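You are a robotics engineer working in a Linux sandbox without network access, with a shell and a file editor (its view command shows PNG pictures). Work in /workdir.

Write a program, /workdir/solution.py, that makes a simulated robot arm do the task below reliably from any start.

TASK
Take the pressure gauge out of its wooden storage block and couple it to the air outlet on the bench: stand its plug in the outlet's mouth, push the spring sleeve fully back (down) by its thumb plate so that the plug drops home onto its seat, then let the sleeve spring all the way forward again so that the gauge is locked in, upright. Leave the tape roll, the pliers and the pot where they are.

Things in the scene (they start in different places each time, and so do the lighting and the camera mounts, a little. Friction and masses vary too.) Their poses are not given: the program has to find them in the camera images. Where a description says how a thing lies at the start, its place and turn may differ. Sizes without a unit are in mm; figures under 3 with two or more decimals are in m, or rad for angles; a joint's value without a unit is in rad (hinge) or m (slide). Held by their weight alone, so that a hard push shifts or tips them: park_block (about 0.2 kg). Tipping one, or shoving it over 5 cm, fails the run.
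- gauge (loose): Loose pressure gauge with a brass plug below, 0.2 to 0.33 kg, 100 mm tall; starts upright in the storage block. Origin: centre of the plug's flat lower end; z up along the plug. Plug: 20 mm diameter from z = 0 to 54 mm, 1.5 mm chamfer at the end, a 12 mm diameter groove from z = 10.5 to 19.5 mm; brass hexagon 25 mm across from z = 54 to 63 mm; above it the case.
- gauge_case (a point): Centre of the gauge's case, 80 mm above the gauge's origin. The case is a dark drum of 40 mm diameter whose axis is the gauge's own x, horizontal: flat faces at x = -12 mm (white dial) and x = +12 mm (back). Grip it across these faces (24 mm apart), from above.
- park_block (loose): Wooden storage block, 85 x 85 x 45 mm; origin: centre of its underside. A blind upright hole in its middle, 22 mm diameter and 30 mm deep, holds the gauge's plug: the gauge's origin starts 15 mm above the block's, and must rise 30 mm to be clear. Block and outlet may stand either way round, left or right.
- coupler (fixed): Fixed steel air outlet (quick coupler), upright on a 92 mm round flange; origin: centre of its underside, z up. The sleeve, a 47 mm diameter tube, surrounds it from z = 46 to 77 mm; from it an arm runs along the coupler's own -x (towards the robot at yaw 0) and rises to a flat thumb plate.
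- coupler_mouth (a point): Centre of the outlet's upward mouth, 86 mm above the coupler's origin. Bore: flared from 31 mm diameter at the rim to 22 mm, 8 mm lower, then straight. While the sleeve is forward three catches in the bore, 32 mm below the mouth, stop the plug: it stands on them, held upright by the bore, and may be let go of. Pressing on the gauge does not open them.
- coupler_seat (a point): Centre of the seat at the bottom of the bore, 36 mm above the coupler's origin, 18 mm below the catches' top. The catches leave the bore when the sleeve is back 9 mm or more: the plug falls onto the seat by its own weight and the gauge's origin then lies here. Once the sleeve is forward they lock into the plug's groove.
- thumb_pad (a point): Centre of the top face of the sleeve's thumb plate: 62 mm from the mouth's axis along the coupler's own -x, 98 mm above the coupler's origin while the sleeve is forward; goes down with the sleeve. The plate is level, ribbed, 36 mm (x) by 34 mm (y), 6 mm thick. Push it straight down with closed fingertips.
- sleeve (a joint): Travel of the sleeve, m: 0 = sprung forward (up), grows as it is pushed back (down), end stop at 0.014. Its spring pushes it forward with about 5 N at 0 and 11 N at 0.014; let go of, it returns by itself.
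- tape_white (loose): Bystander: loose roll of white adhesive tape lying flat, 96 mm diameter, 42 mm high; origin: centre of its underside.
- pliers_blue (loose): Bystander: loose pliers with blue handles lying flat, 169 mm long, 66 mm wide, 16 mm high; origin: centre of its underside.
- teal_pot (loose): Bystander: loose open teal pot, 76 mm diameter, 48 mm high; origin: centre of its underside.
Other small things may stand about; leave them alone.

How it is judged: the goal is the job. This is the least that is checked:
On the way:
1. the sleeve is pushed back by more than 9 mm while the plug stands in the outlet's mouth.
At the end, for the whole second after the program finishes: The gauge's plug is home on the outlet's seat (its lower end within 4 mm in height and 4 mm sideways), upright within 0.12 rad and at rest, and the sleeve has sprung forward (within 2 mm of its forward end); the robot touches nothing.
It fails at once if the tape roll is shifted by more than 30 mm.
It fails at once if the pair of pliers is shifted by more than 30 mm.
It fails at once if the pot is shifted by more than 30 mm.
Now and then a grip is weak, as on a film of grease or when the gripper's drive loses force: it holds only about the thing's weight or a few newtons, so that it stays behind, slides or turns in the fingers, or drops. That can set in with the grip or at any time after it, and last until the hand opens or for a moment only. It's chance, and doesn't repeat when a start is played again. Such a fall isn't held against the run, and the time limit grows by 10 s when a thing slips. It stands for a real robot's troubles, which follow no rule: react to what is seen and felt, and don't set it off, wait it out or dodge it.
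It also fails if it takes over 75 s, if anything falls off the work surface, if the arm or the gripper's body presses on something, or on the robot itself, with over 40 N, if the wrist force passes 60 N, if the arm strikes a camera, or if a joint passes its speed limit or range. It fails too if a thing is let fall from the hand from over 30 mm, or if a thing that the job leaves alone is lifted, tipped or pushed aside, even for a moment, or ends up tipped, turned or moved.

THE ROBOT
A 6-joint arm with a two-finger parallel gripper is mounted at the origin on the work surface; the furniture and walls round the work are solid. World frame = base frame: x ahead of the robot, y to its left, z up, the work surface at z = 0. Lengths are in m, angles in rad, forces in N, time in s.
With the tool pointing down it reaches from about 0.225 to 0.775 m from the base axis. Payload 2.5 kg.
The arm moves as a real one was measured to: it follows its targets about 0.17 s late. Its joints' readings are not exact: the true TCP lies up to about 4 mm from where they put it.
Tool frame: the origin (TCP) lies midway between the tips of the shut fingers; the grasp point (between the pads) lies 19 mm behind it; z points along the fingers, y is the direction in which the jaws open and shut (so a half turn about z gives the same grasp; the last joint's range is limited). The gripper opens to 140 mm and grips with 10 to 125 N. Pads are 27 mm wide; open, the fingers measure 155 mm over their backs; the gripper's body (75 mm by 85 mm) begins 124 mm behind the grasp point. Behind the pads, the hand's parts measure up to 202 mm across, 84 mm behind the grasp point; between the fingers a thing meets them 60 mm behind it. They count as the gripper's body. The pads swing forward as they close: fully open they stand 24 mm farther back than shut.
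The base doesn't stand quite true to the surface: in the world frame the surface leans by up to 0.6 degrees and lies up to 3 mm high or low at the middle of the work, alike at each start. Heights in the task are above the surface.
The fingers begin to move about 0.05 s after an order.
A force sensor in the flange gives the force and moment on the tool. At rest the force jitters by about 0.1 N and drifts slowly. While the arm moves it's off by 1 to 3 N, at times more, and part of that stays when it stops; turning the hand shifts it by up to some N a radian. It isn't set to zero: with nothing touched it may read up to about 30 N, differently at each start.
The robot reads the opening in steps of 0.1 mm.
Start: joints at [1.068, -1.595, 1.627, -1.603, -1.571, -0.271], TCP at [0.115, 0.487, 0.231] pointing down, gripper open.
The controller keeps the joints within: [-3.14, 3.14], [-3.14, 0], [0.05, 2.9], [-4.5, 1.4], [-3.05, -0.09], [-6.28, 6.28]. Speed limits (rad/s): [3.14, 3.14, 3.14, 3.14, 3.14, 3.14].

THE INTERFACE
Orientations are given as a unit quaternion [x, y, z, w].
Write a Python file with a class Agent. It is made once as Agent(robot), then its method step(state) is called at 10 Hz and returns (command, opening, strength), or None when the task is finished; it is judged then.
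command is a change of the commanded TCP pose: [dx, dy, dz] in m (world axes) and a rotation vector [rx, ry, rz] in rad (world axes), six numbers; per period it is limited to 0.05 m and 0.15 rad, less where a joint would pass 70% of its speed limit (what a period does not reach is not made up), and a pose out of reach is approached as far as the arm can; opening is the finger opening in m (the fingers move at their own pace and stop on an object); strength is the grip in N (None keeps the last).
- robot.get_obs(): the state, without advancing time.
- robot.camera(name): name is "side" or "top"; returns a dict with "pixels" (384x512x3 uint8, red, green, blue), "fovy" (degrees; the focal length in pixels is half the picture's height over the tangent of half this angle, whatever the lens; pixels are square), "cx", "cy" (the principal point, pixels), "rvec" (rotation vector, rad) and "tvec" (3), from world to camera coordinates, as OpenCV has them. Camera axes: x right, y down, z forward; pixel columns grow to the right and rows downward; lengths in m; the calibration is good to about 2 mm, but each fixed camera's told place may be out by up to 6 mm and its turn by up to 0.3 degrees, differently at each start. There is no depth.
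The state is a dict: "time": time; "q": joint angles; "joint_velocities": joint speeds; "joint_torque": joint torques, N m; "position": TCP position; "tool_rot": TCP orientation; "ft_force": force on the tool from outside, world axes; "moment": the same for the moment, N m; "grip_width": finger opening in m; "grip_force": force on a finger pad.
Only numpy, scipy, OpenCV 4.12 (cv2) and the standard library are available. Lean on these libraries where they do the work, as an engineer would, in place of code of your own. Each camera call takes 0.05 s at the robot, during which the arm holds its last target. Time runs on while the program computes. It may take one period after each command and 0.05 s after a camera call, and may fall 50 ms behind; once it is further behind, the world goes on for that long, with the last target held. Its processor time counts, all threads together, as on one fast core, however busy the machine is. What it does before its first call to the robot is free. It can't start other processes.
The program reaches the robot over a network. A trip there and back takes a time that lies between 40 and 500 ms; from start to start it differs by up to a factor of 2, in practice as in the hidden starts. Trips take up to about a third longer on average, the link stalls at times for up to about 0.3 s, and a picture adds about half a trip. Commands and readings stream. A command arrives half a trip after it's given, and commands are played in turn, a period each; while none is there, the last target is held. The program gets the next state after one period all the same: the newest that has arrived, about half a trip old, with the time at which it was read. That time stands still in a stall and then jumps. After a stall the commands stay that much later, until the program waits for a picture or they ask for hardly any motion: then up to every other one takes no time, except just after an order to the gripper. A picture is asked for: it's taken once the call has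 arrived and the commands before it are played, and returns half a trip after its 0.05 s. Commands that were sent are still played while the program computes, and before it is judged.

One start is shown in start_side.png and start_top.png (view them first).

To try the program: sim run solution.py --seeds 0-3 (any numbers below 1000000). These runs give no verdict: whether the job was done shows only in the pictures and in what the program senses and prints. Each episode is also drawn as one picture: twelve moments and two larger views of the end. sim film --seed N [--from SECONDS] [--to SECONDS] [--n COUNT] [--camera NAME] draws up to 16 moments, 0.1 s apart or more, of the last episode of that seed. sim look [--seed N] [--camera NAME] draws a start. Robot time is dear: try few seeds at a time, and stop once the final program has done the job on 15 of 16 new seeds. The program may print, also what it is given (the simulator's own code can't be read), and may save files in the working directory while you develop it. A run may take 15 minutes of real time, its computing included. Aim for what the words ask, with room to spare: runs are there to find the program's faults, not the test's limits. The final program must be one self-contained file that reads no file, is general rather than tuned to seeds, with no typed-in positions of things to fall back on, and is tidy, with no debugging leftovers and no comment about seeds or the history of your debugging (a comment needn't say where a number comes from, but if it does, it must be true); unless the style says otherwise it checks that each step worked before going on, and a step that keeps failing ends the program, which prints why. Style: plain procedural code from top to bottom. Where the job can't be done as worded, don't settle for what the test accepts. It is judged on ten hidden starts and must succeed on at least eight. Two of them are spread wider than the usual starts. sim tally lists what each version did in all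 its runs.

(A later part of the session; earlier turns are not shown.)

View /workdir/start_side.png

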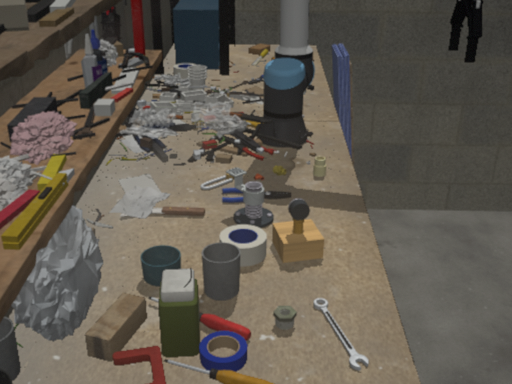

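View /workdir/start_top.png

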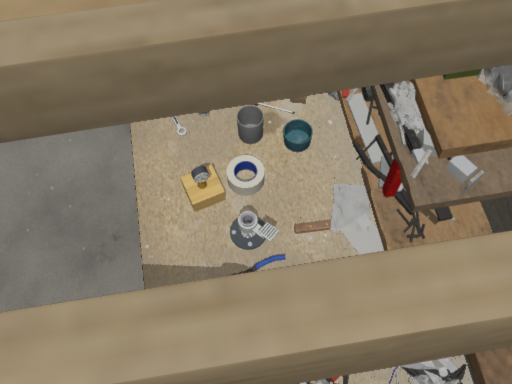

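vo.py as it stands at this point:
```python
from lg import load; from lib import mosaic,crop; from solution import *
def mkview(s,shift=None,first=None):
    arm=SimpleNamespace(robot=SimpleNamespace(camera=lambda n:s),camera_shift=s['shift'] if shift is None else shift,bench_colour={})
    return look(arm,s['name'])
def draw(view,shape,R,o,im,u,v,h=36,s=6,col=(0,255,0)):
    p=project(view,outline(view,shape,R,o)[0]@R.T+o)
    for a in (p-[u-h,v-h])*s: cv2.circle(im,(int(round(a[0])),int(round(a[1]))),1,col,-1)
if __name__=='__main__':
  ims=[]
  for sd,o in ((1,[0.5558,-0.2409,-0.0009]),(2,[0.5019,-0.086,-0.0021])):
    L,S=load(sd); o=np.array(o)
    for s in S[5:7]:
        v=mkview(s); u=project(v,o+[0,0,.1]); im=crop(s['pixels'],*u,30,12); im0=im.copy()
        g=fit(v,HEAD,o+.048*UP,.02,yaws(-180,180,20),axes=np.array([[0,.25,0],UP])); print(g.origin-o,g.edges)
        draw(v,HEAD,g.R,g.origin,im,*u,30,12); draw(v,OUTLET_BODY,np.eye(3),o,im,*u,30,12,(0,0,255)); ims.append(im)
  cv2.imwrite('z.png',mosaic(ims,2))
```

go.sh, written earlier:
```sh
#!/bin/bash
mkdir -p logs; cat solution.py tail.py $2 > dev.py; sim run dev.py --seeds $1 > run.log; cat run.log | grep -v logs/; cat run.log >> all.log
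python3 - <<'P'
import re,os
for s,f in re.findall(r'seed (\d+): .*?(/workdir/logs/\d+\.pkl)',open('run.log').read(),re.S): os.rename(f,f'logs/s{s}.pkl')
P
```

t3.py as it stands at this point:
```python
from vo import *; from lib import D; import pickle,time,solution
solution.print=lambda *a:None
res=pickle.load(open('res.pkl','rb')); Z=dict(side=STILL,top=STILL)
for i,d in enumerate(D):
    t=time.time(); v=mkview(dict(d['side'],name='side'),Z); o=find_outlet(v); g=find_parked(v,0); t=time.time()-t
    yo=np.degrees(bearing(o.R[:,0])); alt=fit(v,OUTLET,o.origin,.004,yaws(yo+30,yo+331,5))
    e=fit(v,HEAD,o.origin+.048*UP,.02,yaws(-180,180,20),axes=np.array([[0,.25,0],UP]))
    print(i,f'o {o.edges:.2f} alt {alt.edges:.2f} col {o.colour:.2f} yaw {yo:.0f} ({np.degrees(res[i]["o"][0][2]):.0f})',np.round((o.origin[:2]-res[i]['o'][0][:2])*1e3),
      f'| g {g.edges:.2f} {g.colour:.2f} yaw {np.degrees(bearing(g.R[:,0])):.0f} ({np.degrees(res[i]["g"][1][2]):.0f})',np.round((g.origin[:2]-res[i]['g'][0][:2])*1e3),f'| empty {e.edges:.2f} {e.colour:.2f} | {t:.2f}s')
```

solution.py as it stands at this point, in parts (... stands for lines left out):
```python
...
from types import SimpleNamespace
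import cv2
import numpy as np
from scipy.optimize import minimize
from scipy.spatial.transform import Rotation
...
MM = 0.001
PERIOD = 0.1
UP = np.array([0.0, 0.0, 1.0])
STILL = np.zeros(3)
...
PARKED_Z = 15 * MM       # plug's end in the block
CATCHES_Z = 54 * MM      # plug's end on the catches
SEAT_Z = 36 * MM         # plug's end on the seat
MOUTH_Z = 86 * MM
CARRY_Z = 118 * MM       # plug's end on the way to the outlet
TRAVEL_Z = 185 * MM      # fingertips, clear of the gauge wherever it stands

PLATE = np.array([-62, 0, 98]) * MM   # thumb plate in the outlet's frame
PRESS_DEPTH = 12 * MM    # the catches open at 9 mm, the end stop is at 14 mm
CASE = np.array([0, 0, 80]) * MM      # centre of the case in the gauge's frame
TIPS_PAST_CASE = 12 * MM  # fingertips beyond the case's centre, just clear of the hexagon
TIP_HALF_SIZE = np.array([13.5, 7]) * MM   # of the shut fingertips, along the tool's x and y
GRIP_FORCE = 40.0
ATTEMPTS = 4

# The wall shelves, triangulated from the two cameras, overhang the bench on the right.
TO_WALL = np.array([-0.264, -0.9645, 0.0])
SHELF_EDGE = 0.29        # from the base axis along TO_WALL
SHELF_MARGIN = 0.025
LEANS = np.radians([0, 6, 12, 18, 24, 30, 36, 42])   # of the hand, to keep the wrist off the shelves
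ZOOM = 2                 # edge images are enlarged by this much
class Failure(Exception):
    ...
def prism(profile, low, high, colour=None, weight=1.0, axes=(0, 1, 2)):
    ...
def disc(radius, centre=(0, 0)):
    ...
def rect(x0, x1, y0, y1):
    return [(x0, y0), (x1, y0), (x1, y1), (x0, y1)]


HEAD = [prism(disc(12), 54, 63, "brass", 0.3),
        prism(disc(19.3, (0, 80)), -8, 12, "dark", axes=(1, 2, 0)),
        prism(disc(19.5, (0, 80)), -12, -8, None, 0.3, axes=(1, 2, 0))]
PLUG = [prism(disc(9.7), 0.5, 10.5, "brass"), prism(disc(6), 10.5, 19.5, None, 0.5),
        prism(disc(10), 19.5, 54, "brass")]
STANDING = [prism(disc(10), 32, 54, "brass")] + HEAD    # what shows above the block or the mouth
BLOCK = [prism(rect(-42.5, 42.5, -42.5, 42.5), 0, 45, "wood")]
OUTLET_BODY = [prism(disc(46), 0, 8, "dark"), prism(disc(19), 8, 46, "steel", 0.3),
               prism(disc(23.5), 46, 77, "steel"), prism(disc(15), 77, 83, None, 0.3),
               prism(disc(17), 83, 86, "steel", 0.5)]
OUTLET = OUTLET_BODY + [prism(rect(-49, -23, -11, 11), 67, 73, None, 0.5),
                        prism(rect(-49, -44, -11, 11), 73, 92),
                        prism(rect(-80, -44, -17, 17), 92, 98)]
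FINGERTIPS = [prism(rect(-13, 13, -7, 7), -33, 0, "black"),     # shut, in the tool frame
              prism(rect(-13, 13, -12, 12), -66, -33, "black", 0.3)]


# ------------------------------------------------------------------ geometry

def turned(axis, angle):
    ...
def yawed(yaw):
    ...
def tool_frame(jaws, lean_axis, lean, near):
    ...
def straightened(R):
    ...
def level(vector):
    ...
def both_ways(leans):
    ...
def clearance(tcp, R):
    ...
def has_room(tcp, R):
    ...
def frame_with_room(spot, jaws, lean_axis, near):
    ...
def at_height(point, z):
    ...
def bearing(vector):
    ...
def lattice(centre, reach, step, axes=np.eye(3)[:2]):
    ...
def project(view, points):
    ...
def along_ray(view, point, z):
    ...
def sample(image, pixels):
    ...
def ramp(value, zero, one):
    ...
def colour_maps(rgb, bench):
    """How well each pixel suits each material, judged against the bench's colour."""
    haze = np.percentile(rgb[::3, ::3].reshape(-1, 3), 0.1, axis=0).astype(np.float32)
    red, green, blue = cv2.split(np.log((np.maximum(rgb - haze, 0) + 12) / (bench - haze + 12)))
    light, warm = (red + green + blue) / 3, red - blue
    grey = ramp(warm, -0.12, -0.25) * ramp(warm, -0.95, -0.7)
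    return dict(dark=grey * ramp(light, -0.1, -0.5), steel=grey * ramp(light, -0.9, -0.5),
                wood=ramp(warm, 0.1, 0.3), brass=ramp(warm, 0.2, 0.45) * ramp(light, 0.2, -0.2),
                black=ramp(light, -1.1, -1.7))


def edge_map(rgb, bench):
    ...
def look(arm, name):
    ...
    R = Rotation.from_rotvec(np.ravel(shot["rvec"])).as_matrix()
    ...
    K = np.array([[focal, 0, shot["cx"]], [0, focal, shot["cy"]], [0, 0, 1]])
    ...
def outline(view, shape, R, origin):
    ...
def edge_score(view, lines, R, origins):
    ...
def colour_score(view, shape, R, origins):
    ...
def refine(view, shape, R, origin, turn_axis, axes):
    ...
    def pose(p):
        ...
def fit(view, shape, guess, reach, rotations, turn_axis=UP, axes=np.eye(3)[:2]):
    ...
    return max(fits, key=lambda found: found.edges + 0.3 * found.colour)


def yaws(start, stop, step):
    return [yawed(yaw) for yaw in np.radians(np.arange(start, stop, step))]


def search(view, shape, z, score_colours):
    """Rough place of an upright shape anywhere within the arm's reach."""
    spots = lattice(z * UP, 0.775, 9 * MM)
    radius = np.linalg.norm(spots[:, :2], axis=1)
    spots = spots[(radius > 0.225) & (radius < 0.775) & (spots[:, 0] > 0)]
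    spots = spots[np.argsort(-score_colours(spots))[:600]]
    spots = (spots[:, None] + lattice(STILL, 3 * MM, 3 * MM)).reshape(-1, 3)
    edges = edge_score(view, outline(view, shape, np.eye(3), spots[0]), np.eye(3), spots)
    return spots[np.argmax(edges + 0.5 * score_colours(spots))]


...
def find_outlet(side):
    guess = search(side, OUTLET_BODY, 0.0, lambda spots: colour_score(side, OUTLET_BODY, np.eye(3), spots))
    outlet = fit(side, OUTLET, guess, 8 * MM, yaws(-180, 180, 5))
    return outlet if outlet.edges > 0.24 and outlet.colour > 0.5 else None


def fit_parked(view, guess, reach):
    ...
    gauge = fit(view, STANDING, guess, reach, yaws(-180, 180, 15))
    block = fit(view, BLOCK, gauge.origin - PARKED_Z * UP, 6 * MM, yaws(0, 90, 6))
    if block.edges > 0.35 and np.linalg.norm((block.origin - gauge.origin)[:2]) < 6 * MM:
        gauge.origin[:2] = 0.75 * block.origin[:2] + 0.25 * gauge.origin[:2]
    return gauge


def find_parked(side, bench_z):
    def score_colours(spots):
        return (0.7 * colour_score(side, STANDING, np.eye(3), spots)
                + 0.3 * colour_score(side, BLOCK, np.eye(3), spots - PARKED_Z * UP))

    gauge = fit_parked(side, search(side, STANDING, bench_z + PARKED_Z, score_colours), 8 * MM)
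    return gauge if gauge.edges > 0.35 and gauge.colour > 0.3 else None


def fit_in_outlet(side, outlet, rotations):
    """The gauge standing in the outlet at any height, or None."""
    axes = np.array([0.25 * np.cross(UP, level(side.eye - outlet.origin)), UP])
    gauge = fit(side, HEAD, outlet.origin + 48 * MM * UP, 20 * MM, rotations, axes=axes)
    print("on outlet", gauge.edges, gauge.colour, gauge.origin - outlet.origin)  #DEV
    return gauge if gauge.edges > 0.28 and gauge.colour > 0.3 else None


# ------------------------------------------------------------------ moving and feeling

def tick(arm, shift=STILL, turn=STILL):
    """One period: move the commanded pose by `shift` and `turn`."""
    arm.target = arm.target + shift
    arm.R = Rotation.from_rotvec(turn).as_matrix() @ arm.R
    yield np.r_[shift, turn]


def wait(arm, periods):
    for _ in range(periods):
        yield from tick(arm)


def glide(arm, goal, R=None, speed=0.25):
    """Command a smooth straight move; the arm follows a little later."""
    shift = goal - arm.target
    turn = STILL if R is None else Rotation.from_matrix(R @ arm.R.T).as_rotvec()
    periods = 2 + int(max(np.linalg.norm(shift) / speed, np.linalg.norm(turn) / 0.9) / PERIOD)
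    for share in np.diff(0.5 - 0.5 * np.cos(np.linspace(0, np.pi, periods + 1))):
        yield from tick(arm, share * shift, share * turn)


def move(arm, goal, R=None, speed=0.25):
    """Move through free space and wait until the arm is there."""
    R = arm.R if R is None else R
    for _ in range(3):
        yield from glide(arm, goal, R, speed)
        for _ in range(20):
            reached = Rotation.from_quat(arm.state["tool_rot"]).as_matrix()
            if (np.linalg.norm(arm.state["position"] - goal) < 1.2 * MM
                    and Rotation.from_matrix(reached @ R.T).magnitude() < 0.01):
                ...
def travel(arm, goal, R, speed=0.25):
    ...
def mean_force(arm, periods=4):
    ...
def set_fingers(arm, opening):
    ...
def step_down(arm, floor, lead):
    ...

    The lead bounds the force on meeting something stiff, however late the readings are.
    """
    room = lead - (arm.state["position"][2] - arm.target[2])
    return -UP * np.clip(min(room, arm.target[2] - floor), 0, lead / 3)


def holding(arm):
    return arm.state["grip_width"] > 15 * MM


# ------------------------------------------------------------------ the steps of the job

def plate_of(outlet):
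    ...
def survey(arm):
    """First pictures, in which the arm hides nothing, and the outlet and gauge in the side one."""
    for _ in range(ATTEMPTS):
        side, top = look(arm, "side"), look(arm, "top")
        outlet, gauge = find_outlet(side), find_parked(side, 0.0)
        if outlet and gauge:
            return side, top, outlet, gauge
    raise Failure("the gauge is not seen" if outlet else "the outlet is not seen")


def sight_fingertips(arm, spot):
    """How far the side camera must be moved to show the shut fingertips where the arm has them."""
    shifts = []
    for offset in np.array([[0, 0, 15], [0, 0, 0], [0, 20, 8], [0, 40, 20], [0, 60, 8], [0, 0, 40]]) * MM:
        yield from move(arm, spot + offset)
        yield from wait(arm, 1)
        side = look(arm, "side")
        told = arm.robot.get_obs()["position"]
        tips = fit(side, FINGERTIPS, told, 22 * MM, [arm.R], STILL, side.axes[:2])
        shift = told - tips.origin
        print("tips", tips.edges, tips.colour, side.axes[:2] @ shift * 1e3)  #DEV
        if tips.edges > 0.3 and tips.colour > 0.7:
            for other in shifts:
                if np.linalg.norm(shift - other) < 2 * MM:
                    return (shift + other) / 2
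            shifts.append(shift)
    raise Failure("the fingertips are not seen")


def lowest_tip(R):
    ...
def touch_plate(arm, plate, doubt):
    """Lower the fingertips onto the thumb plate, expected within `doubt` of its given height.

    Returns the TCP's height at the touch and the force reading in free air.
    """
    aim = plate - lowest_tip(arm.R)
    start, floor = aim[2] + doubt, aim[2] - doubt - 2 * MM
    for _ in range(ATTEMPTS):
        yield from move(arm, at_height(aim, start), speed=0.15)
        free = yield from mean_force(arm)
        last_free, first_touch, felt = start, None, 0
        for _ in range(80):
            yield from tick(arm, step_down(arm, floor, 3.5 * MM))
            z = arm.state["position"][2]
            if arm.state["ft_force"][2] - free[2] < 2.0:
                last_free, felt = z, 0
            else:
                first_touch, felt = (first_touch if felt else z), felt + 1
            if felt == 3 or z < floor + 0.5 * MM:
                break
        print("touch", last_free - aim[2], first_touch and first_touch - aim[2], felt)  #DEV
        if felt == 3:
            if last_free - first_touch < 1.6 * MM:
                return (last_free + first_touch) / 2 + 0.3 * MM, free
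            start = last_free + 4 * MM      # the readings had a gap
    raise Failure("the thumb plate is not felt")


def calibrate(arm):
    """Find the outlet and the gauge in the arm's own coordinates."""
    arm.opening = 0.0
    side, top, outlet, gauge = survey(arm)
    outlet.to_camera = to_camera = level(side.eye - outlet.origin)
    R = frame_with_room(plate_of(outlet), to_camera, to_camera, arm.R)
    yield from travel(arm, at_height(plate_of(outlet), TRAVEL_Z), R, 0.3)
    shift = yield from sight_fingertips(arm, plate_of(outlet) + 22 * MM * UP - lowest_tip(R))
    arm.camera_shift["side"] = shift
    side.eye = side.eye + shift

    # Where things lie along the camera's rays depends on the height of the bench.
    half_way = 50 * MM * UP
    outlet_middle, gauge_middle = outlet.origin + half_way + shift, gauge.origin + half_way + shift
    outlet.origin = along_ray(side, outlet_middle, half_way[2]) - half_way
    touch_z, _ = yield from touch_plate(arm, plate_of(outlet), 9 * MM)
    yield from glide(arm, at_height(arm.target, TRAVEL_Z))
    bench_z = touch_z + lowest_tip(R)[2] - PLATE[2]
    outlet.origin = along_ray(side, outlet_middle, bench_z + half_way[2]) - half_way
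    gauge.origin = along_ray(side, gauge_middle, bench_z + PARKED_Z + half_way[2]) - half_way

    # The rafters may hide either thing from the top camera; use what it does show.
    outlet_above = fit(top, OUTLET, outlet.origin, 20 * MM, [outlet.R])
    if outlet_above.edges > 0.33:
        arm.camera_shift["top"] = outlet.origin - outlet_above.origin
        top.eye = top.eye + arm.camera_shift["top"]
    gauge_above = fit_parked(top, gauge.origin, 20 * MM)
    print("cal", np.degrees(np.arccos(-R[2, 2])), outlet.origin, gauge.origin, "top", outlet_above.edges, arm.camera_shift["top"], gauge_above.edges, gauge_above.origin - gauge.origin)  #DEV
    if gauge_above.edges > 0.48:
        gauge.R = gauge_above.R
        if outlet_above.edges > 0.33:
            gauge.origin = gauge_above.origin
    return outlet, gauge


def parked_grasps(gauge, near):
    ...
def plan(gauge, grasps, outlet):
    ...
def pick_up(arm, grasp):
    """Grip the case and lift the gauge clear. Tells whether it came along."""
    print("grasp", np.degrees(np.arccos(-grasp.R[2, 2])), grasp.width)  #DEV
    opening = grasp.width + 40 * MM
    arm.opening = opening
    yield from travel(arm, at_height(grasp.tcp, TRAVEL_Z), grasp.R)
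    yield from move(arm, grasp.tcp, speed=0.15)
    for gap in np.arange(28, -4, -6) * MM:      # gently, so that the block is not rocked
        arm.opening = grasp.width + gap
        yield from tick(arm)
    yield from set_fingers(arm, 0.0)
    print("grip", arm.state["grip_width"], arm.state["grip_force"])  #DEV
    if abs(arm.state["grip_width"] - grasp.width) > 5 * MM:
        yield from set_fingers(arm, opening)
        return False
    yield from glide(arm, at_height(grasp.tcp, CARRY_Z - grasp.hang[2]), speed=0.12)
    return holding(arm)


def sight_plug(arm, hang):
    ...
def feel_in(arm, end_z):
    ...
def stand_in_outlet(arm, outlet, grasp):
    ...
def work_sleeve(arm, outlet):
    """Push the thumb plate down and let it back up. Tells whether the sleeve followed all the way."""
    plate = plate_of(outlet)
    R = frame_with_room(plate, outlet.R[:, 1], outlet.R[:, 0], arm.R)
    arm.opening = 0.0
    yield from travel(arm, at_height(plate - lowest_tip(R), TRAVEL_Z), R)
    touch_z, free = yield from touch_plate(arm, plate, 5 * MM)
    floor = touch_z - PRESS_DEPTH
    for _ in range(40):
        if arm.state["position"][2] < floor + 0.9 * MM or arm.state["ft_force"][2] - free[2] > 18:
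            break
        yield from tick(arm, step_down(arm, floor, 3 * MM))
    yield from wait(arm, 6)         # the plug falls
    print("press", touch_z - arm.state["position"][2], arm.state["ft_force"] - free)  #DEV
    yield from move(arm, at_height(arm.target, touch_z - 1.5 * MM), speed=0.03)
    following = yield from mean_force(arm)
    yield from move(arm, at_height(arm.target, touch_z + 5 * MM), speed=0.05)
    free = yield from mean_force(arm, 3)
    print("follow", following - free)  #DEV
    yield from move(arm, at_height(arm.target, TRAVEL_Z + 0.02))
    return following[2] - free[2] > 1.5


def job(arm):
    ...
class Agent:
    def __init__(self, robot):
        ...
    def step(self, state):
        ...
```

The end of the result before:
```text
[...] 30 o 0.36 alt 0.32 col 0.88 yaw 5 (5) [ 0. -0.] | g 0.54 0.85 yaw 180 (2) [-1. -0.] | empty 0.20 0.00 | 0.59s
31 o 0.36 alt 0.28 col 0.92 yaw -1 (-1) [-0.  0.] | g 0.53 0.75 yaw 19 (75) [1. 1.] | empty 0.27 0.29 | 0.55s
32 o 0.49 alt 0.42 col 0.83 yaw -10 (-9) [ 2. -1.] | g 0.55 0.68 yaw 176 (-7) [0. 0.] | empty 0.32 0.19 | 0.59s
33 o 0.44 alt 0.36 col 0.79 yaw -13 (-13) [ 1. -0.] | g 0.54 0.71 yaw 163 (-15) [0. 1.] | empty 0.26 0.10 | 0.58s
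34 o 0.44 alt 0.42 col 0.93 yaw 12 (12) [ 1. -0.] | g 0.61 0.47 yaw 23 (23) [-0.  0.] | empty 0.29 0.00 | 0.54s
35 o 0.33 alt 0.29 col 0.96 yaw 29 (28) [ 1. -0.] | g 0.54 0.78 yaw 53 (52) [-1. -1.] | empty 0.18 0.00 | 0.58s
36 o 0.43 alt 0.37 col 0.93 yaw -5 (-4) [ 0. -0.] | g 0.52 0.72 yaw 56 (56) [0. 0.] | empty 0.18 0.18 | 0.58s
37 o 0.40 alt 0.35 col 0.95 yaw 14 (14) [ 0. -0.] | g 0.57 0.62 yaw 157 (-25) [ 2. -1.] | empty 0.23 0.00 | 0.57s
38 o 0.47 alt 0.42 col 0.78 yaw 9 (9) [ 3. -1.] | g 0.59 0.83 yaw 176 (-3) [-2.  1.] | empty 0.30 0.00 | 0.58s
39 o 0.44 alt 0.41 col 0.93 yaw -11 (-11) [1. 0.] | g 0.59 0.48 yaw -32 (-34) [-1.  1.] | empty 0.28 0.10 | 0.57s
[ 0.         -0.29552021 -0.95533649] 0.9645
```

```bash
cd /workdir; python3 - <<'E'
s=open('solution.py').read()
a=s.index("HEAD = ["); b=s.index("FINGERTIPS = ")
s=s[:a]+'''def altered(shape, rise=0.0, weight=1.0):
    """A copy of the shape, raised along its own z and with its edges weighted anew."""
    return [SimpleNamespace(**dict(vars(solid), points=solid.points + rise * UP, inside=solid.inside + rise * UP,
                                   offsets=solid.offsets + rise * solid.normals[:, 2], weight=solid.weight * weight))
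            for solid in shape]


HEAD = [prism(disc(12), 54, 63, "brass", 0.3),
        prism(disc(19.3, (0, 80)), -8, 12, "dark", axes=(1, 2, 0)),
        prism(disc(19.5, (0, 80)), -12, -8, None, 0.3, axes=(1, 2, 0))]
PLUG = [prism(disc(9.7), 0.5, 10.5, "brass"), prism(disc(6), 10.5, 19.5, None, 0.5),
        prism(disc(10), 19.5, 54, "brass")]
STANDING = [prism(disc(10), 32, 54, "brass")] + HEAD    # what shows above the block
LYING = altered(PLUG + HEAD, -PLUG_MIDDLE)
BLOCK = [prism(rect(-42.5, 42.5, -42.5, 42.5), 0, 45, "wood")]
OUTLET_BODY = [prism(disc(46), 0, 8, "dark"), prism(disc(19), 8, 46, "steel", 0.3),
               prism(disc(23.5), 46, 77, "steel"), prism(disc(15), 77, 83, None, 0.3),
               prism(disc(17), 83, 86, "steel", 0.5)]
OUTLET_ARM = [prism(rect(-49, -23, -11, 11), 67, 73, None, 0.5), prism(rect(-49, -44, -11, 11), 73, 92),
              prism(rect(-80, -44, -17, 17), 92, 98)]
OUTLET = OUTLET_BODY + OUTLET_ARM
MOUTH = [prism(disc(5), 84, 86, "wood")]    # warm in colour only while the plug is in it
'''+s[b:]
s=s.replace("TIPS_PAST_CASE =","PLUG_MIDDLE = 32 * MM\nTIPS_PAST_CASE =")
s=s.replace('''    outlet = fit(side, OUTLET, guess, 8 * MM, yaws(-180, 180, 5))
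''','''    body = fit(side, OUTLET_BODY, guess, 8 * MM, [np.eye(3)])
    plate = fit(side, altered(OUTLET_BODY, weight=0) + OUTLET_ARM, body.origin, 2 * MM, yaws(-180, 180, 4))
    outlet = fit(side, OUTLET, body.origin, 6 * MM, [plate.R])
''')
a=s.index("def fit_in_outlet"); b=s.index("# ------------------------------------------------------------------ moving")
s=s[:a]+'''def fit_in_outlet(side, outlet, rotations):
    """The gauge standing in the outlet at any height, or None."""
    print("mouth", colour_score(side, MOUTH, np.eye(3), outlet.origin)[0])  #DEV
    if colour_score(side, MOUTH, np.eye(3), outlet.origin)[0] < 0.4:
        return None
    axes = np.array([0.25 * np.cross(UP, outlet.to_camera), UP])
    gauge = fit(side, HEAD, outlet.origin + 48 * MM * UP, 20 * MM, rotations, axes=axes)
    print("on outlet", gauge.edges, gauge.colour, gauge.origin - outlet.origin)  #DEV
    return gauge if gauge.edges > 0.25 else None


def find_lying(view, first_view, bench_z):
    """The gauge lying on the bench, sought where brass has appeared since the first picture."""
    change = np.abs(cv2.GaussianBlur(view.rgb - first_view.rgb, (0, 0), 1)).max(axis=2)
    new_brass = cv2.GaussianBlur(view.colours["brass"] * ramp(change, 12, 30), (0, 0), 3)
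    spots = within_reach(bench_z + 11.5 * MM, 5 * MM)
    score = sample(new_brass, project(view, spots[:, None]))[:, 0]
    plug_level = np.array([[0, 0, 1], [0, -1, 0], [1, 0, 0]])
    rests = [turned(-np.eye(3)[1], slope) @ plug_level @ yawed(roll)
             for roll, slope in ((0, 0.03), (np.pi, 0.03), (np.pi / 2, 0.125))]     # on either face, on the rim
    rotations = [heading @ rest for heading in yaws(0, 360, 10) for rest in rests]
    fits = []
    while len(fits) < 3 and score.max() > 0.15:
        guess = spots[score.argmax()]
        score[np.linalg.norm(spots - guess, axis=1) < 45 * MM] = 0
        fits.append(fit(view, LYING, guess, 20 * MM, rotations))
        print("lying", guess, fits[-1].origin, fits[-1].edges, fits[-1].colour, fits[-1].R[:, 2], fits[-1].R[2, 0])  #DEV
    gauge = max(fits, key=lambda found: found.edges + 0.3 * found.colour, default=None)
    if gauge is None or gauge.edges < 0.3:
        return None
    gauge.origin = gauge.origin - PLUG_MIDDLE * gauge.R[:, 2]
    return gauge


'''+s[b:]
s=s.replace('''    spots = lattice(z * UP, 0.775, 9 * MM)
    radius = np.linalg.norm(spots[:, :2], axis=1)
    spots = spots[(radius > 0.225) & (radius < 0.775) & (spots[:, 0] > 0)]
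''','''    spots = within_reach(z, 9 * MM)
''')
s=s.replace('''def search(''','''def within_reach(z, step):
    spots = lattice(z * UP, 0.775, step)
    radius = np.linalg.norm(spots[:, :2], axis=1)
    return spots[(radius > 0.225) & (radius < 0.775) & (spots[:, 0] > 0)]


def search(''')
s=s.replace("spots = within_reach(bench_z + 11.5 * MM, 5 * MM)","spots = within_reach(bench_z + 12 * MM, 6 * MM)")
s=s.replace('''        if outlet_above.edges > 0.33:
            gauge.origin = gauge_above.origin
    return outlet, gauge
''','''        if outlet_above.edges > 0.33:
            gauge.origin = gauge_above.origin
        else:
            arm.camera_shift["top"] = gauge.origin - gauge_above.origin
    arm.first_views = dict(side=side, top=top)
    return outlet, gauge
''')
s=s.replace('''def plan(''','''def lying_grasps(gauge, outlet, near):
    """Grasps of the fallen gauge. The hand leans out over the case, to lean the other way once it is upright."""
    jaws = level(np.cross(UP, gauge.R[:, 2]))
    width = 40 * MM if abs(gauge.R[2, 0]) > 0.7 else 24 * MM
    for lean in np.radians([45, 36, 54, 28]):
        R = tool_frame(jaws, jaws, lean, near)
        tcp = gauge.origin + gauge.R @ CASE + 10 * MM * R[:, 2]
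        tcp[2] = max(tcp[2], outlet.origin[2] + 4 * MM - lowest_tip(R)[2])
        hand = tcp - np.arange(0.04, 0.25, 0.02)[:, None] * R[:, 2] - outlet.origin
        if not np.any((hand[:, 2] < PLATE[2] + 0.04) & (np.linalg.norm(hand[:, :2], axis=1) < 0.075)):
            yield tcp, R, width


def plan(''')
s=s.replace('''    opening = grasp.width + 40 * MM
    arm.opening = opening
    yield from travel(arm, at_height(grasp.tcp, TRAVEL_Z), grasp.R)
    yield from move(arm, grasp.tcp, speed=0.15)
''','''    near_bench = grasp.tcp[2] < 50 * MM
    arm.opening = opening = grasp.width + (28 if near_bench else 40) * MM
    yield from travel(arm, at_height(grasp.tcp, TRAVEL_Z), grasp.R)
    yield from move(arm, at_height(grasp.tcp, max(grasp.tcp[2], 62 * MM)), speed=0.15)
    if near_bench and (yield from lower_until(arm, grasp.tcp[2], 4.0)) > 5 * MM:
        return False
''')
s=s.replace('''def holding(''','''def lower_until(arm, floor, limit, free=None):
    """Lower the hand to `floor` unless the upward force passes `limit`. Returns how far short it stopped."""
    if free is None:
        free = yield from mean_force(arm)
    for _ in range(120):
        if arm.state["position"][2] < floor + 0.9 * MM or arm.state["ft_force"][2] - free[2] > limit:
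            break
        yield from tick(arm, step_down(arm, floor, 3 * MM))
    short = arm.state["position"][2] - floor
    if short > 1 * MM:
        yield from tick(arm, (arm.state["position"][2] - arm.target[2]) * UP)
    return short


def holding(''')
s=s.replace('''    floor = touch_z - PRESS_DEPTH
    for _ in range(40):
        if arm.state["position"][2] < floor + 0.9 * MM or arm.state["ft_force"][2] - free[2] > 18:
            break
        yield from tick(arm, step_down(arm, floor, 3 * MM))
''','''    yield from lower_until(arm, touch_z - PRESS_DEPTH, 18.0, free)
''')
a=s.index("def job("); b=s.index("    for _ in range(ATTEMPTS):\n        sleeve_forward")
s=s[:a]+'''def find_again(arm, outlet, parked, home):
    """The gauge and the ways to grip it after a failed try: still in its block, or fallen."""
    gauge = fit_parked(look(arm, "side"), parked.origin, 14 * MM)
    print("parked?", gauge.edges, gauge.colour, gauge.origin - parked.origin)  #DEV
    if gauge.edges > 0.36 and gauge.colour > 0.3:
        return gauge, parked_grasps(gauge, arm.R)
    yield from travel(arm, *home, 0.35)      # out of the cameras' way
    for _ in range(2):
        yield from wait(arm, 5)
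        for name in ("top", "side"):
            gauge = find_lying(look(arm, name), arm.first_views[name], outlet.origin[2])
            if gauge:
                return gauge, lying_grasps(gauge, outlet, arm.R)
    raise Failure("the gauge has slipped and is seen neither in its block nor flat on the bench")


def job(arm):
    home = arm.target, arm.R
    outlet, parked = yield from calibrate(arm)
    gauge, grasps = parked, parked_grasps(parked, arm.R)
    for attempt in range(ATTEMPTS):
        if attempt:
            print("The gauge is not in the outlet: looking for it.")
            gauge, grasps = yield from find_again(arm, outlet, parked, home)
        grasp = plan(gauge, grasps, outlet)
        if (yield from pick_up(arm, grasp)):
            yield from stand_in_outlet(arm, outlet, grasp)
        yield from move(arm, at_height(arm.target, TRAVEL_Z + 0.02))
        standing = fit_in_outlet(look(arm, "side"), outlet, yaws(-180, 180, 20))
        if standing:
            break
    else:
        raise Failure("the gauge could not be stood in the outlet")

'''+s[b:]
a=s.index("def find_parked"); b=s.index("def fit_in_outlet")
s=s.replace("def find_parked(side, bench_z)","def find_parked(side)").replace("bench_z + PARKED_Z, score_colours","PARKED_Z, score_colours").replace("find_parked(side, 0.0)","find_parked(side)")
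open('solution.py','w').write(s)
t=open('t3.py').read()
t=t.replace("find_parked(v,0)","find_parked(v)").replace("alt=fit(v,OUTLET,o.origin,.004,yaws(yo+30,yo+331,5))","A=altered(OUTLET_BODY, weight=0) + OUTLET_ARM; b=fit(v,A,o.origin,.002,[o.R]); alt=fit(v,A,o.origin,.002,yaws(yo+30,yo+331,4))").replace("alt {alt.edges:.2f}","arm {b.edges:.2f} alt {alt.edges:.2f}").replace("{e.edges:.2f} {e.colour:.2f}","{colour_score(v,MOUTH,np.eye(3),o.origin)[0]:.2f}")
open('t3.py','w').write(t)
E
OMP_NUM_THREADS=1 python3 t3.py; python3 -c "
from solution import *
plug_level = np.array([[0, 0, 1], [0, -1, 0], [1, 0, 0]]); print(np.linalg.det(plug_level), turned(-np.eye(3)[1], .125) @ plug_level@yawed(np.pi/2))
j=level(np.cross(UP,[1,0,0])); print(tool_frame(j,j,.78,np.eye(3))[:,2])"
```

```text
0 o 0.34 arm 0.31 alt 0.26 col 0.92 yaw -28 (-29) [ 5. -1.] | g 0.61 0.74 yaw 36 (36) [-0. -0.] | empty 0.00 | 0.61s
1 o 0.31 arm 0.37 alt 0.21 col 0.90 yaw 25 (29) [-1.  0.] | g 0.55 0.82 yaw 148 (-33) [ 0. -0.] | empty 0.00 | 0.52s
2 o 0.46 arm 0.45 alt 0.17 col 0.94 yaw -24 (-24) [ 0. -0.] | g 0.42 0.85 yaw 170 (-4) [ 5. -1.] | empty 0.00 | 0.48s
3 o 0.32 arm 0.40 alt 0.16 col 0.91 yaw 5 (6) [ 4. -1.] | g 0.50 0.82 yaw 142 (-38) [-3.  1.] | empty 0.00 | 0.48s
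4 o 0.50 arm 0.46 alt 0.15 col 0.92 yaw -24 (-24) [ 1. -0.] | g 0.55 0.64 yaw 169 (-11) [-1.  0.] | empty 0.00 | 0.51s
5 o 0.36 arm 0.37 alt 0.29 col 0.80 yaw -11 (-12) [0. 0.] | g 0.64 0.82 yaw 155 (-27) [-1. -0.] | empty 0.00 | 0.49s
6 o 0.35 arm 0.42 alt 0.20 col 0.85 yaw -6 (-6) [ 0. -0.] | g 0.60 0.73 yaw -28 (-25) [-0.  0.] | empty 0.00 | 0.48s
7 o 0.32 arm 0.37 alt 0.17 col 0.80 yaw -16 (-16) [-1.  0.] | g 0.61 0.33 yaw -16 (75) [-2.  1.] | empty 0.00 | 0.48s
8 o 0.39 arm 0.36 alt 0.18 col 0.93 yaw 20 (20) [ 0. -0.] | g 0.52 0.44 yaw -37 (-39) [ 1. -0.] | empty 0.00 | 0.46s
9 o 0.43 arm 0.40 alt 0.22 col 0.89 yaw 20 (19) [ 0. -0.] | g 0.59 0.55 yaw -4 (-5) [-2.  0.] | empty 0.00 | 0.47s
10 o 0.50 arm 0.49 alt 0.10 col 0.92 yaw -19 (-19) [ 1. -1.] | g 0.56 0.56 yaw 1 (4) [-1.  0.] | empty 0.00 | 0.48s
11 o 0.46 arm 0.49 alt 0.37 col 0.83 yaw -28 (-28) [ 0. -0.] | g 0.51 0.66 yaw -1 (-12) [ 3. -0.] | empty 0.00 | 0.48s
12 o 0.39 arm 0.48 alt 0.23 col 0.95 yaw -19 (-19) [ 0. -0.] | g 0.61 0.77 yaw -64 (-64) [0. 0.] | empty 0.00 | 0.49s
13 o 0.35 arm 0.31 alt 0.28 col 0.97 yaw -14 (-13) [ 0. -0.] | g 0.54 0.73 yaw -46 (-46) [ 2. -1.] | empty 0.00 | 0.59s
14 o 0.41 arm 0.33 alt 0.20 col 0.96 yaw 25 (25) [ 1. -0.] | g 0.53 0.87 yaw 175 (-2) [ 4. -1.] | empty 0.00 | 0.53s
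15 o 0.37 arm 0.48 alt 0.15 col 0.89 yaw -26 (-27) [-1.  0.] | g 0.59 0.83 yaw 166 (-12) [-2.  0.] | empty 0.00 | 0.55s
16 o 0.47 arm 0.53 alt 0.14 col 0.93 yaw -8 (-8) [ 0. -0.] | g 0.56 0.78 yaw 2 (3) [-1.  1.] | empty 0.00 | 0.52s
17 o 0.47 arm 0.40 alt 0.18 col 0.92 yaw -7 (-7) [ 0. -0.] | g 0.57 0.74 yaw -13 (-11) [-1.  0.] | empty 0.00 | 0.55s
18 o 0.46 arm 0.35 alt 0.30 col 0.98 yaw -24 (-24) [ 1. -0.] | g 0.57 0.77 yaw 47 (47) [1. 0.] | empty 0.00 | 0.54s
19 o 0.47 arm 0.43 alt 0.28 col 0.96 yaw -26 (-27) [ 0. -0.] | g 0.57 0.84 yaw 160 (-22) [-1.  1.] | empty 0.00 | 0.56s
20 o 0.31 arm 0.39 alt 0.17 col 0.90 yaw 3 (3) [-1.  0.] | g 0.55 0.86 yaw 166 (-13) [ 2. -1.] | empty 0.00 | 0.54s
21 o 0.50 arm 0.51 alt 0.22 col 0.90 yaw -23 (-23) [ 0. -0.] | g 0.56 0.85 yaw -171 (10) [-1. -0.] | empty 0.00 | 0.55s
22 o 0.44 arm 0.28 alt 0.22 col 0.94 yaw 9 (11) [ 1. -0.] | g 0.60 0.48 yaw 9 (9) [ 1. -0.] | empty 0.00 | 0.52s
23 o 0.43 arm 0.43 alt 0.19 col 0.92 yaw -22 (-23) [-0.  1.] | g 0.52 0.84 yaw 171 (-9) [ 2. -0.] | empty 0.00 | 0.51s
24 o 0.37 arm 0.46 alt 0.31 col 0.92 yaw 1 (1) [ 1. -0.] | g 0.52 0.77 yaw 32 (31) [-0.  1.] | empty 0.00 | 0.49s
25 o 0.46 arm 0.45 alt 0.16 col 0.89 yaw -7 (-7) [ 0. -0.] | g 0.42 0.82 yaw 173 (-14) [ 3. -1.] | empty 0.00 | 0.55s
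26 o 0.46 arm 0.35 alt 0.20 col 0.96 yaw 16 (16) [ 0. -0.] | g 0.59 0.83 yaw -169 (12) [-1.  0.] | empty 0.00 | 0.52s
27 o 0.44 arm 0.44 alt 0.33 col 0.96 yaw -10 (-10) [-0.  0.] | g 0.58 0.76 yaw 3 (4) [-1.  0.] | empty 0.00 | 0.51s
28 o 0.52 arm 0.48 alt 0.10 col 0.93 yaw -27 (-27) [0. 0.] | g 0.55 0.81 yaw 74 (72) [-2.  1.] | empty 0.00 | 0.54s
29 o 0.46 arm 0.46 alt 0.14 col 0.88 yaw -13 (-12) [0. 0.] | g 0.53 0.56 yaw 27 (29) [1. 0.] | empty 0.00 | 0.56s
30 o 0.36 arm 0.37 alt 0.28 col 0.88 yaw 5 (5) [0. 0.] | g 0.54 0.85 yaw 180 (2) [-1. -0.] | empty 0.00 | 0.50s
31 o 0.36 arm 0.46 alt 0.18 col 0.92 yaw -1 (-1) [-0.  0.] | g 0.53 0.75 yaw 19 (75) [1. 1.] | empty 0.00 | 0.50s
32 o 0.48 arm 0.52 alt 0.12 col 0.83 yaw -10 (-9) [ 2. -1.] | g 0.55 0.68 yaw 176 (-7) [0. 0.] | empty 0.00 | 0.50s
33 o 0.43 arm 0.47 alt 0.20 col 0.79 yaw -14 (-13) [ 1. -0.] | g 0.54 0.71 yaw 163 (-15) [0. 1.] | empty 0.00 | 0.54s
34 o 0.45 arm 0.38 alt 0.31 col 0.93 yaw 12 (12) [ 1. -0.] | g 0.61 0.47 yaw 23 (23) [-0.  0.] | empty 0.00 | 0.50s
35 o 0.32 arm 0.33 alt 0.29 col 0.96 yaw 29 (28) [ 1. -0.] | g 0.54 0.78 yaw 53 (52) [-1. -1.] | empty 0.00 | 0.53s
36 o 0.43 arm 0.42 alt 0.12 col 0.93 yaw -5 (-4) [ 0. -0.] | g 0.52 0.72 yaw 56 (56) [0. 0.] | empty 0.00 | 0.53s
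37 o 0.39 arm 0.31 alt 0.22 col 0.95 yaw 14 (14) [ 0. -0.] | g 0.57 0.62 yaw 157 (-25) [ 2. -1.] | empty 0.00 | 0.54s
38 o 0.45 arm 0.37 alt 0.31 col 0.78 yaw 8 (9) [ 2. -1.] | g 0.59 0.83 yaw 176 (-3) [-2.  1.] | empty 0.00 | 0.53s
39 o 0.44 arm 0.46 alt 0.22 col 0.93 yaw -11 (-11) [ 1. -0.] | g 0.59 0.48 yaw -32 (-34) [-1.  1.] | empty 0.00 | 0.49s
1.0 [[-2.76833519e-17  1.24674733e-01  9.92197667e-01]
 [-1.00000000e+00 -2.22044605e-16  0.00000000e+00]
 [ 2.20312139e-16 -9.92197667e-01  1.24674733e-01]]
[-0.70327942  0.         -0.71091354]
```

```bash
cd /workdir; python3 - <<'E'
s=open('solution.py').read()
s=s.replace('''    plate = fit(side, altered(OUTLET_BODY, weight=0) + OUTLET_ARM, body.origin, 2 * MM, yaws(-180, 180, 4))
''','''    # A plate in front of the body borrows the body's edges, so the far half is tried first.
    for rotations in (yaws(-100, 100, 4), yaws(-180, 180, 4)):
        plate = fit(side, altered(OUTLET_BODY, weight=0) + OUTLET_ARM, body.origin, 2 * MM, rotations)
        if plate.edges > 0.22:
            break
''')
open('solution.py','w').write(s)
E
time ./go.sh 10,14,31,3,4,7,11,36
```

```text
seed 10: ran (34.82 s, 0.46 s of it while the program computed)
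  peaks (forces smoothed over 0.04 s; joint_speed as a share of its limit): {'wrist_N': 8.95, 'joint_speed': 0.34}
  printed:
    [4.2] tips 0.5963 0.9468 [-1.3784  3.2636]
    [5.2] tips 0.6108 0.9418 [-1.414   3.5251]
    [8.1] touch 0.0001 -0.0007 3
    [8.6] cal 0.0 [ 0.6548 -0.0723  0.    ] [ 0.586  -0.4099  0.015 ] top 0.5336 [0.0007 0.0026 0.    ] 0.6169 [-0.0048  0.002   0.    ]
    [8.6] grasp 30.0 0.024
    [12.3] grip 0.0224 40.0037
    [15.7] plug 0.4701 0.9982 [-0.9434 -2.4072 -2.7393] [-0.0014 -0.0036  1.    ]
    [21.6] in 0.0005 [ -0.3523   0.1606 -31.4618]
    [22.9] mouth 1.0
    [22.9] on outlet 0.4822 0.7416 [0.0001 0.0002 0.0508]
    [27.7] touch 0.0001 -0.0006 3
    [30.0] press 0.0114 [-3.2422  0.5821  8.5576]
    [32.1] follow [-2.3094  0.3792  4.2497]
    [33.2] mouth 1.0
    [33.2] on outlet 0.4885 0.7566 [0.     0.0001 0.0326]
    [33.2] The gauge is on its seat and the sleeve is forward.
seed 14: ran (33.6 s, 0.43 s of it while the program computed)
  peaks (forces smoothed over 0.04 s; joint_speed as a share of its limit): {'wrist_N': 8.77, 'joint_speed': 0.48}
  printed:
    [4.5] tips 0.4233 0.9436 [ 9.4851 -1.322 ]
    [5.4] tips 0.44 0.9498 [ 9.0439 -2.2077]
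    [8.7] touch -0.0026 -0.0032 3
    [9.2] cal 6.0 [ 0.4343 -0.2161 -0.0026] [ 0.4567 -0.0855  0.0124] top 0.016 [0. 0. 0.] 0.0576 [0.0036 0.0141 0.    ]
    [9.2] grasp 0.0 0.024
    [12.3] grip 0.0226 39.9697
    [14.6] plug 0.3723 0.9882 [ 0.2428  1.226  -0.8294] [0.0013 0.0066 1.    ]
    [21.8] in 0.0002 [ -0.1007   0.0969 -31.7709]
    [23.1] mouth 1.0
    [23.1] on outlet 0.4771 0.7138 [0.0001 0.0004 0.052 ]
    [27.0] touch 0.0009 -0.0001 3
    [28.9] press 0.0116 [-1.444   1.7186  8.9503]
    [31.0] follow [-1.6585  0.813   3.7017]
    [32.0] mouth 1.0
    [32.0] on outlet 0.4465 0.7764 [0.0001 0.0006 0.0326]
    [32.0] The gauge is on its seat and the sleeve is forward.
seed 31: ran (38.72 s, 0.47 s of it while the program computed)
  peaks (forces smoothed over 0.04 s; joint_speed as a share of its limit): {'wrist_N': 9.02, 'joint_speed': 0.39}
  printed:
    [5.2] tips 0.4931 0.9883 [8.0886 4.7526]
    [6.3] tips 0.5498 0.9852 [8.5424 5.0767]
    [9.9] touch -0.0012 -0.0018 3
    [10.4] cal 30.0 [ 0.5439 -0.3907 -0.0012] [ 0.5068 -0.1134  0.0138] top 0.4244 [-0.0067  0.0016  0.    ] 0.1434 [ 0.0225 -0.0067  0.    ]
    [10.4] grasp 24.0 0.024
    [14.1] grip 0.0226 40.3067
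    [17.2] plug 0.4848 0.9625 [ 0.3375  3.9558 -2.0463] [0.0006 0.0069 1.    ]
    [24.5] in 0.0002 [  2.459    0.5765 -31.8399]
    [26.0] mouth 1.0
    [26.0] on outlet 0.6277 0.6076 [0.     0.0002 0.0525]
    [30.9] touch 0.0001 -0.0005 3
    [33.6] press 0.0111 [-2.5973  3.4246  8.5548]
    [35.8] follow [-0.9405  1.6379  4.4341]
    [37.0] mouth 1.0
    [37.0] on outlet 0.6063 0.5806 [0.     0.0006 0.0339]
    [37.0] The gauge is on its seat and the sleeve is forward.
seed 3: ran (37.44 s, 0.46 s of it while the program computed)
  peaks (forces smoothed over 0.04 s; joint_speed as a share of its limit): {'wrist_N': 8.83, 'joint_speed': 0.41}
  printed:
    [5.0] tips 0.5777 0.9757 [-1.2887 -1.458 ]
    [6.1] tips 0.6207 0.977 [-0.9462 -1.0709]
    [9.6] touch -0.0013 -0.0017 3
    [10.2] cal 18.0 [ 0.5491 -0.3562 -0.0012] [ 0.57   -0.1276  0.0138] top 0.4956 [0.0009 0.0062 0.    ] 0.6184 [-0.0036  0.0011  0.    ]
    [10.2] grasp 18.0 0.024
    [13.8] grip 0.0226 39.7955
    [16.6] plug 0.468 0.9695 [-0.0022 -0.0177 -1.2967] [-0.0018 -0.0149  0.9999]
    [23.6] in 0.0002 [ -0.3039   0.6315 -31.7823]
    [25.1] mouth 1.0
    [25.1] on outlet 0.669 0.5713 [0.0001 0.0006 0.0546]
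    [29.9] touch 0.0004 -0.0002 3
    [32.4] press 0.0112 [-2.4678  2.9623  8.6456]
    [34.6] follow [-0.9639  0.7911  3.3484]
    [35.7] mouth 1.0
    [35.7] on outlet 0.5566 0.5768 [0.0001 0.0006 0.0361]
    [35.7] The gauge is on its seat and the sleeve is forward.
seed 4: ran (36.24 s, 0.52 s of it while the program computed)
  peaks (forces smoothed over 0.04 s; joint_speed as a share of its limit): {'wrist_N': 8.72, 'joint_speed': 0.46}
  printed:
    [4.5] tips 0.6497 0.9452 [8.7934 0.1514]
    [5.5] tips 0.6715 0.9274 [8.7526 0.3445]
    [8.6] touch -0.0003 -0.001 3
    [9.1] cal 0.0 [ 0.6301 -0.1494 -0.0003] [ 0.5439 -0.3786  0.0147] top 0.555 [0.0091 0.0038 0.    ] 0.6046 [-0.0052  0.003   0.    ]
    [9.1] grasp 24.0 0.024
    [12.6] grip 0.0224 40.0966
    [15.3] plug 0.4235 0.99 [-0.6893 -2.1952 -2.5993] [0.0022 0.0071 1.    ]
    [22.3] in 0.0 [ -0.7303   0.3676 -31.9737]
    [23.7] mouth 1.0
    [23.7] on outlet 0.4924 0.6901 [0.0002 0.0007 0.0512]
    [28.6] touch 0.0009 -0.0001 3
    [31.0] press 0.0114 [-2.5725  1.91    7.112 ]
    [33.3] follow [-1.3359  0.394   3.5672]
    [34.5] mouth 0.9997
    [34.5] on outlet 0.4481 0.6041 [-0.    -0.     0.033]
    [34.5] The gauge is on its seat and the sleeve is forward.
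seed 7: ran (35.01 s, 0.47 s of it while the program computed)
  peaks (forces smoothed over 0.04 s; joint_speed as a share of its limit): {'wrist_N': 8.5, 'joint_speed': 0.4}
  printed:
    [5.0] tips 0.6161 0.9853 [3.4607 1.8478]
    [6.0] tips 0.6475 0.991 [3.7125 1.9576]
    [8.8] touch -0.0005 -0.0012 3
    [9.3] cal 18.0 [ 0.6091 -0.3587 -0.0005] [ 0.5549 -0.0517  0.0145] top 0.5339 [-0.0011  0.0018  0.    ] 0.3674 [-0.0177 -0.0022  0.    ]
    [9.3] grasp 18.0 0.024
    [13.0] grip 0.0228 40.2714
    [16.1] plug 0.4346 0.9488 [ 0.0926  0.6724 -1.3746] [-0.0027 -0.0195  0.9998]
    [22.4] in 0.0004 [  0.4192   0.6286 -31.5955]
    [23.7] mouth 1.0
    [23.7] on outlet 0.5914 0.7562 [0.     0.0003 0.0526]
    [28.2] touch 0.0013 -0.0001 3
    [30.4] press 0.0112 [-2.4973  2.6687  7.9422]
    [32.4] follow [-0.1368  0.2081  3.1855]
    [33.4] mouth 1.0
    [33.4] on outlet 0.5755 0.7622 [-0.     -0.0002  0.0335]
    [33.4] The gauge is on its seat and the sleeve is forward.
seed 11: ran (10.93 s, 0.36 s of it while the program computed)
  peaks (forces smoothed over 0.04 s; joint_speed as a share of its limit): {'wrist_N': 1.5, 'joint_speed': 0.36}
  printed:
    [4.4] tips 0.6259 0.3252 [7.4985 0.4489]
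    [5.3] tips 0.629 0.2905 [7.4524 0.5052]
    [6.3] tips 0.6465 0.3689 [7.4922 0.8964]
    [7.2] tips 0.6226 0.4169 [7.5354 1.0135]
    [8.2] tips 0.6964 0.3562 [7.3436 0.4853]
    [9.3] tips 0.6094 0.4147 [7.5365 0.1357]
    [9.3] Giving up: the fingertips are not seen.
seed 36: ran (36.26 s, 0.5 s of it while the program computed)
  peaks (forces smoothed over 0.04 s; joint_speed as a share of its limit): {'wrist_N': 8.92, 'joint_speed': 0.44}
  printed:
    [4.2] tips 0.5191 0.988 [2.164  5.5025]
    [5.2] tips 0.5127 0.9806 [2.3957 4.806 ]
    [8.5] touch -0.0022 -0.0029 3
    [9.0] cal 0.0 [ 0.4818 -0.1077 -0.0023] [ 0.6414 -0.2058  0.0127] top 0.0189 [0. 0. 0.] 0.5798 [-0.0033 -0.005   0.    ]
    [9.0] grasp 0.0 0.024
    [12.9] grip 0.0228 39.5944
    [15.9] plug 0.4065 0.9852 [-0.4534 -1.4002  1.3725] [0.0027 0.0083 1.    ]
    [23.1] in 0.0006 [ -0.4246   0.0607 -31.4296]
    [24.6] mouth 1.0
    [24.6] on outlet 0.5393 0.5764 [0.0002 0.0007 0.0536]
    [29.1] touch 0.0004 -0.0005 3
    [31.1] press 0.0116 [-2.244   1.601   9.1408]
    [33.5] follow [-1.3634  0.1401  3.8574]
    [34.6] mouth 1.0
    [34.6] on outlet 0.5387 0.5804 [0.     0.0001 0.0349]
    [34.6] The gauge is on its seat and the sleeve is forward.
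seed 3 drawn, picture: /workdir/pics/film_59_3.png
seed 4 drawn, picture: /workdir/pics/film_59_4.png
seed 7 drawn, picture: /workdir/pics/film_59_7.png
seed 10 drawn, picture: /workdir/pics/film_59_10.png
seed 11 drawn, picture: /workdir/pics/film_59_11.png
seed 14 drawn, picture: /workdir/pics/film_59_14.png
seed 31 drawn, picture: /workdir/pics/film_59_31.png
seed 36 drawn, picture: /workdir/pics/film_59_36.png
8 run

real	2m37.917s
user	0m0.060s
sys	0m0.024s
```

```bash
cd /workdir; sed -i 's/black=ramp(light, -1.1, -1.7)/black=ramp(light, -0.6, -1.4)/; s/tips.edges > 0.3 and tips.colour > 0.7/tips.edges > 0.33 and tips.colour > 0.3/' solution.py
cat > shove.py <<'E'
from vo import *; import sys,solution
solution.print=lambda *a:None
np.set_printoptions(precision=1,suppress=True)
for sd in sys.argv[1:]:
    L,S=load(sd); sh=S[-1]['shift']; a=mkview(S[0],sh); b=mkview(S[-1],sh); g=find_parked(a)
    b0=fit(a,BLOCK,g.origin-.015*UP,.008,yaws(0,90,6)); b1=fit(b,BLOCK,b0.origin,.012,[b0.R])
    e=fit_parked(b,g.origin,.014)
    t=[]
    for s in S[2:4]:
        v=mkview(s,dict(side=STILL)); R=Rotation.from_quat(s['st']['tool_rot']).as_matrix(); f=fit(v,FINGERTIPS,s['st']['position'],.022,[R],STILL,v.axes[:2]); t+=[round(f.edges,2),round(float(f.colour),2)]
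    print(sd,'shove',(b1.origin-b0.origin)*1e3,'empty block',round(e.edges,2),round(float(e.colour),2),'tips',np.array(t)*10)
E
python3 shove.py 0 1 2 3 4 7 10 14 31 36 11
```

View /workdir/pics/film_59_31.png

```text
0 shove [-0.1 -0.2  0. ] empty block 0.2 0.09 tips [6.  9.9 6.3 9.9]
1 shove [ 0.2 -0.   0. ] empty block 0.17 0.13 tips [6.2 9.8 6.3 9.8]
2 shove [0.1 0.1 0. ] empty block 0.21 0.13 tips [5.7 9.9 6.  9.9]
3 shove [ 0.6 -0.6  0. ] empty block 0.15 0.15 tips [5.8 9.9 6.2 9.9]
4 shove [-1.1  0.4  0. ] empty block 0.16 0.07 tips [6.5 9.8 6.7 9.8]
7 shove [ 1.8 -0.8  0. ] empty block 0.13 0.05 tips [ 6.2  9.9  6.5 10. ]
10 shove [-0.8 -0.7  0. ] empty block 0.16 0.06 tips [5.9 9.9 6.1 9.9]
14 shove [ 9.7 -1.1  0. ] empty block 0.17 0.18 tips [4.2 9.8 4.4 9.7]
31 shove [1.7 0.5 0. ] empty block 0.19 0.05 tips [ 4.9 10.   5.5  9.9]
36 shove [-0.1 -0.3  0. ] empty block 0.22 0.12 tips [ 5.2 10.   5.1  9.9]
11 shove [-0.1 -0.   0. ] empty block 0.5 0.71 tips [6.2 8.9 6.3 8.7]
```

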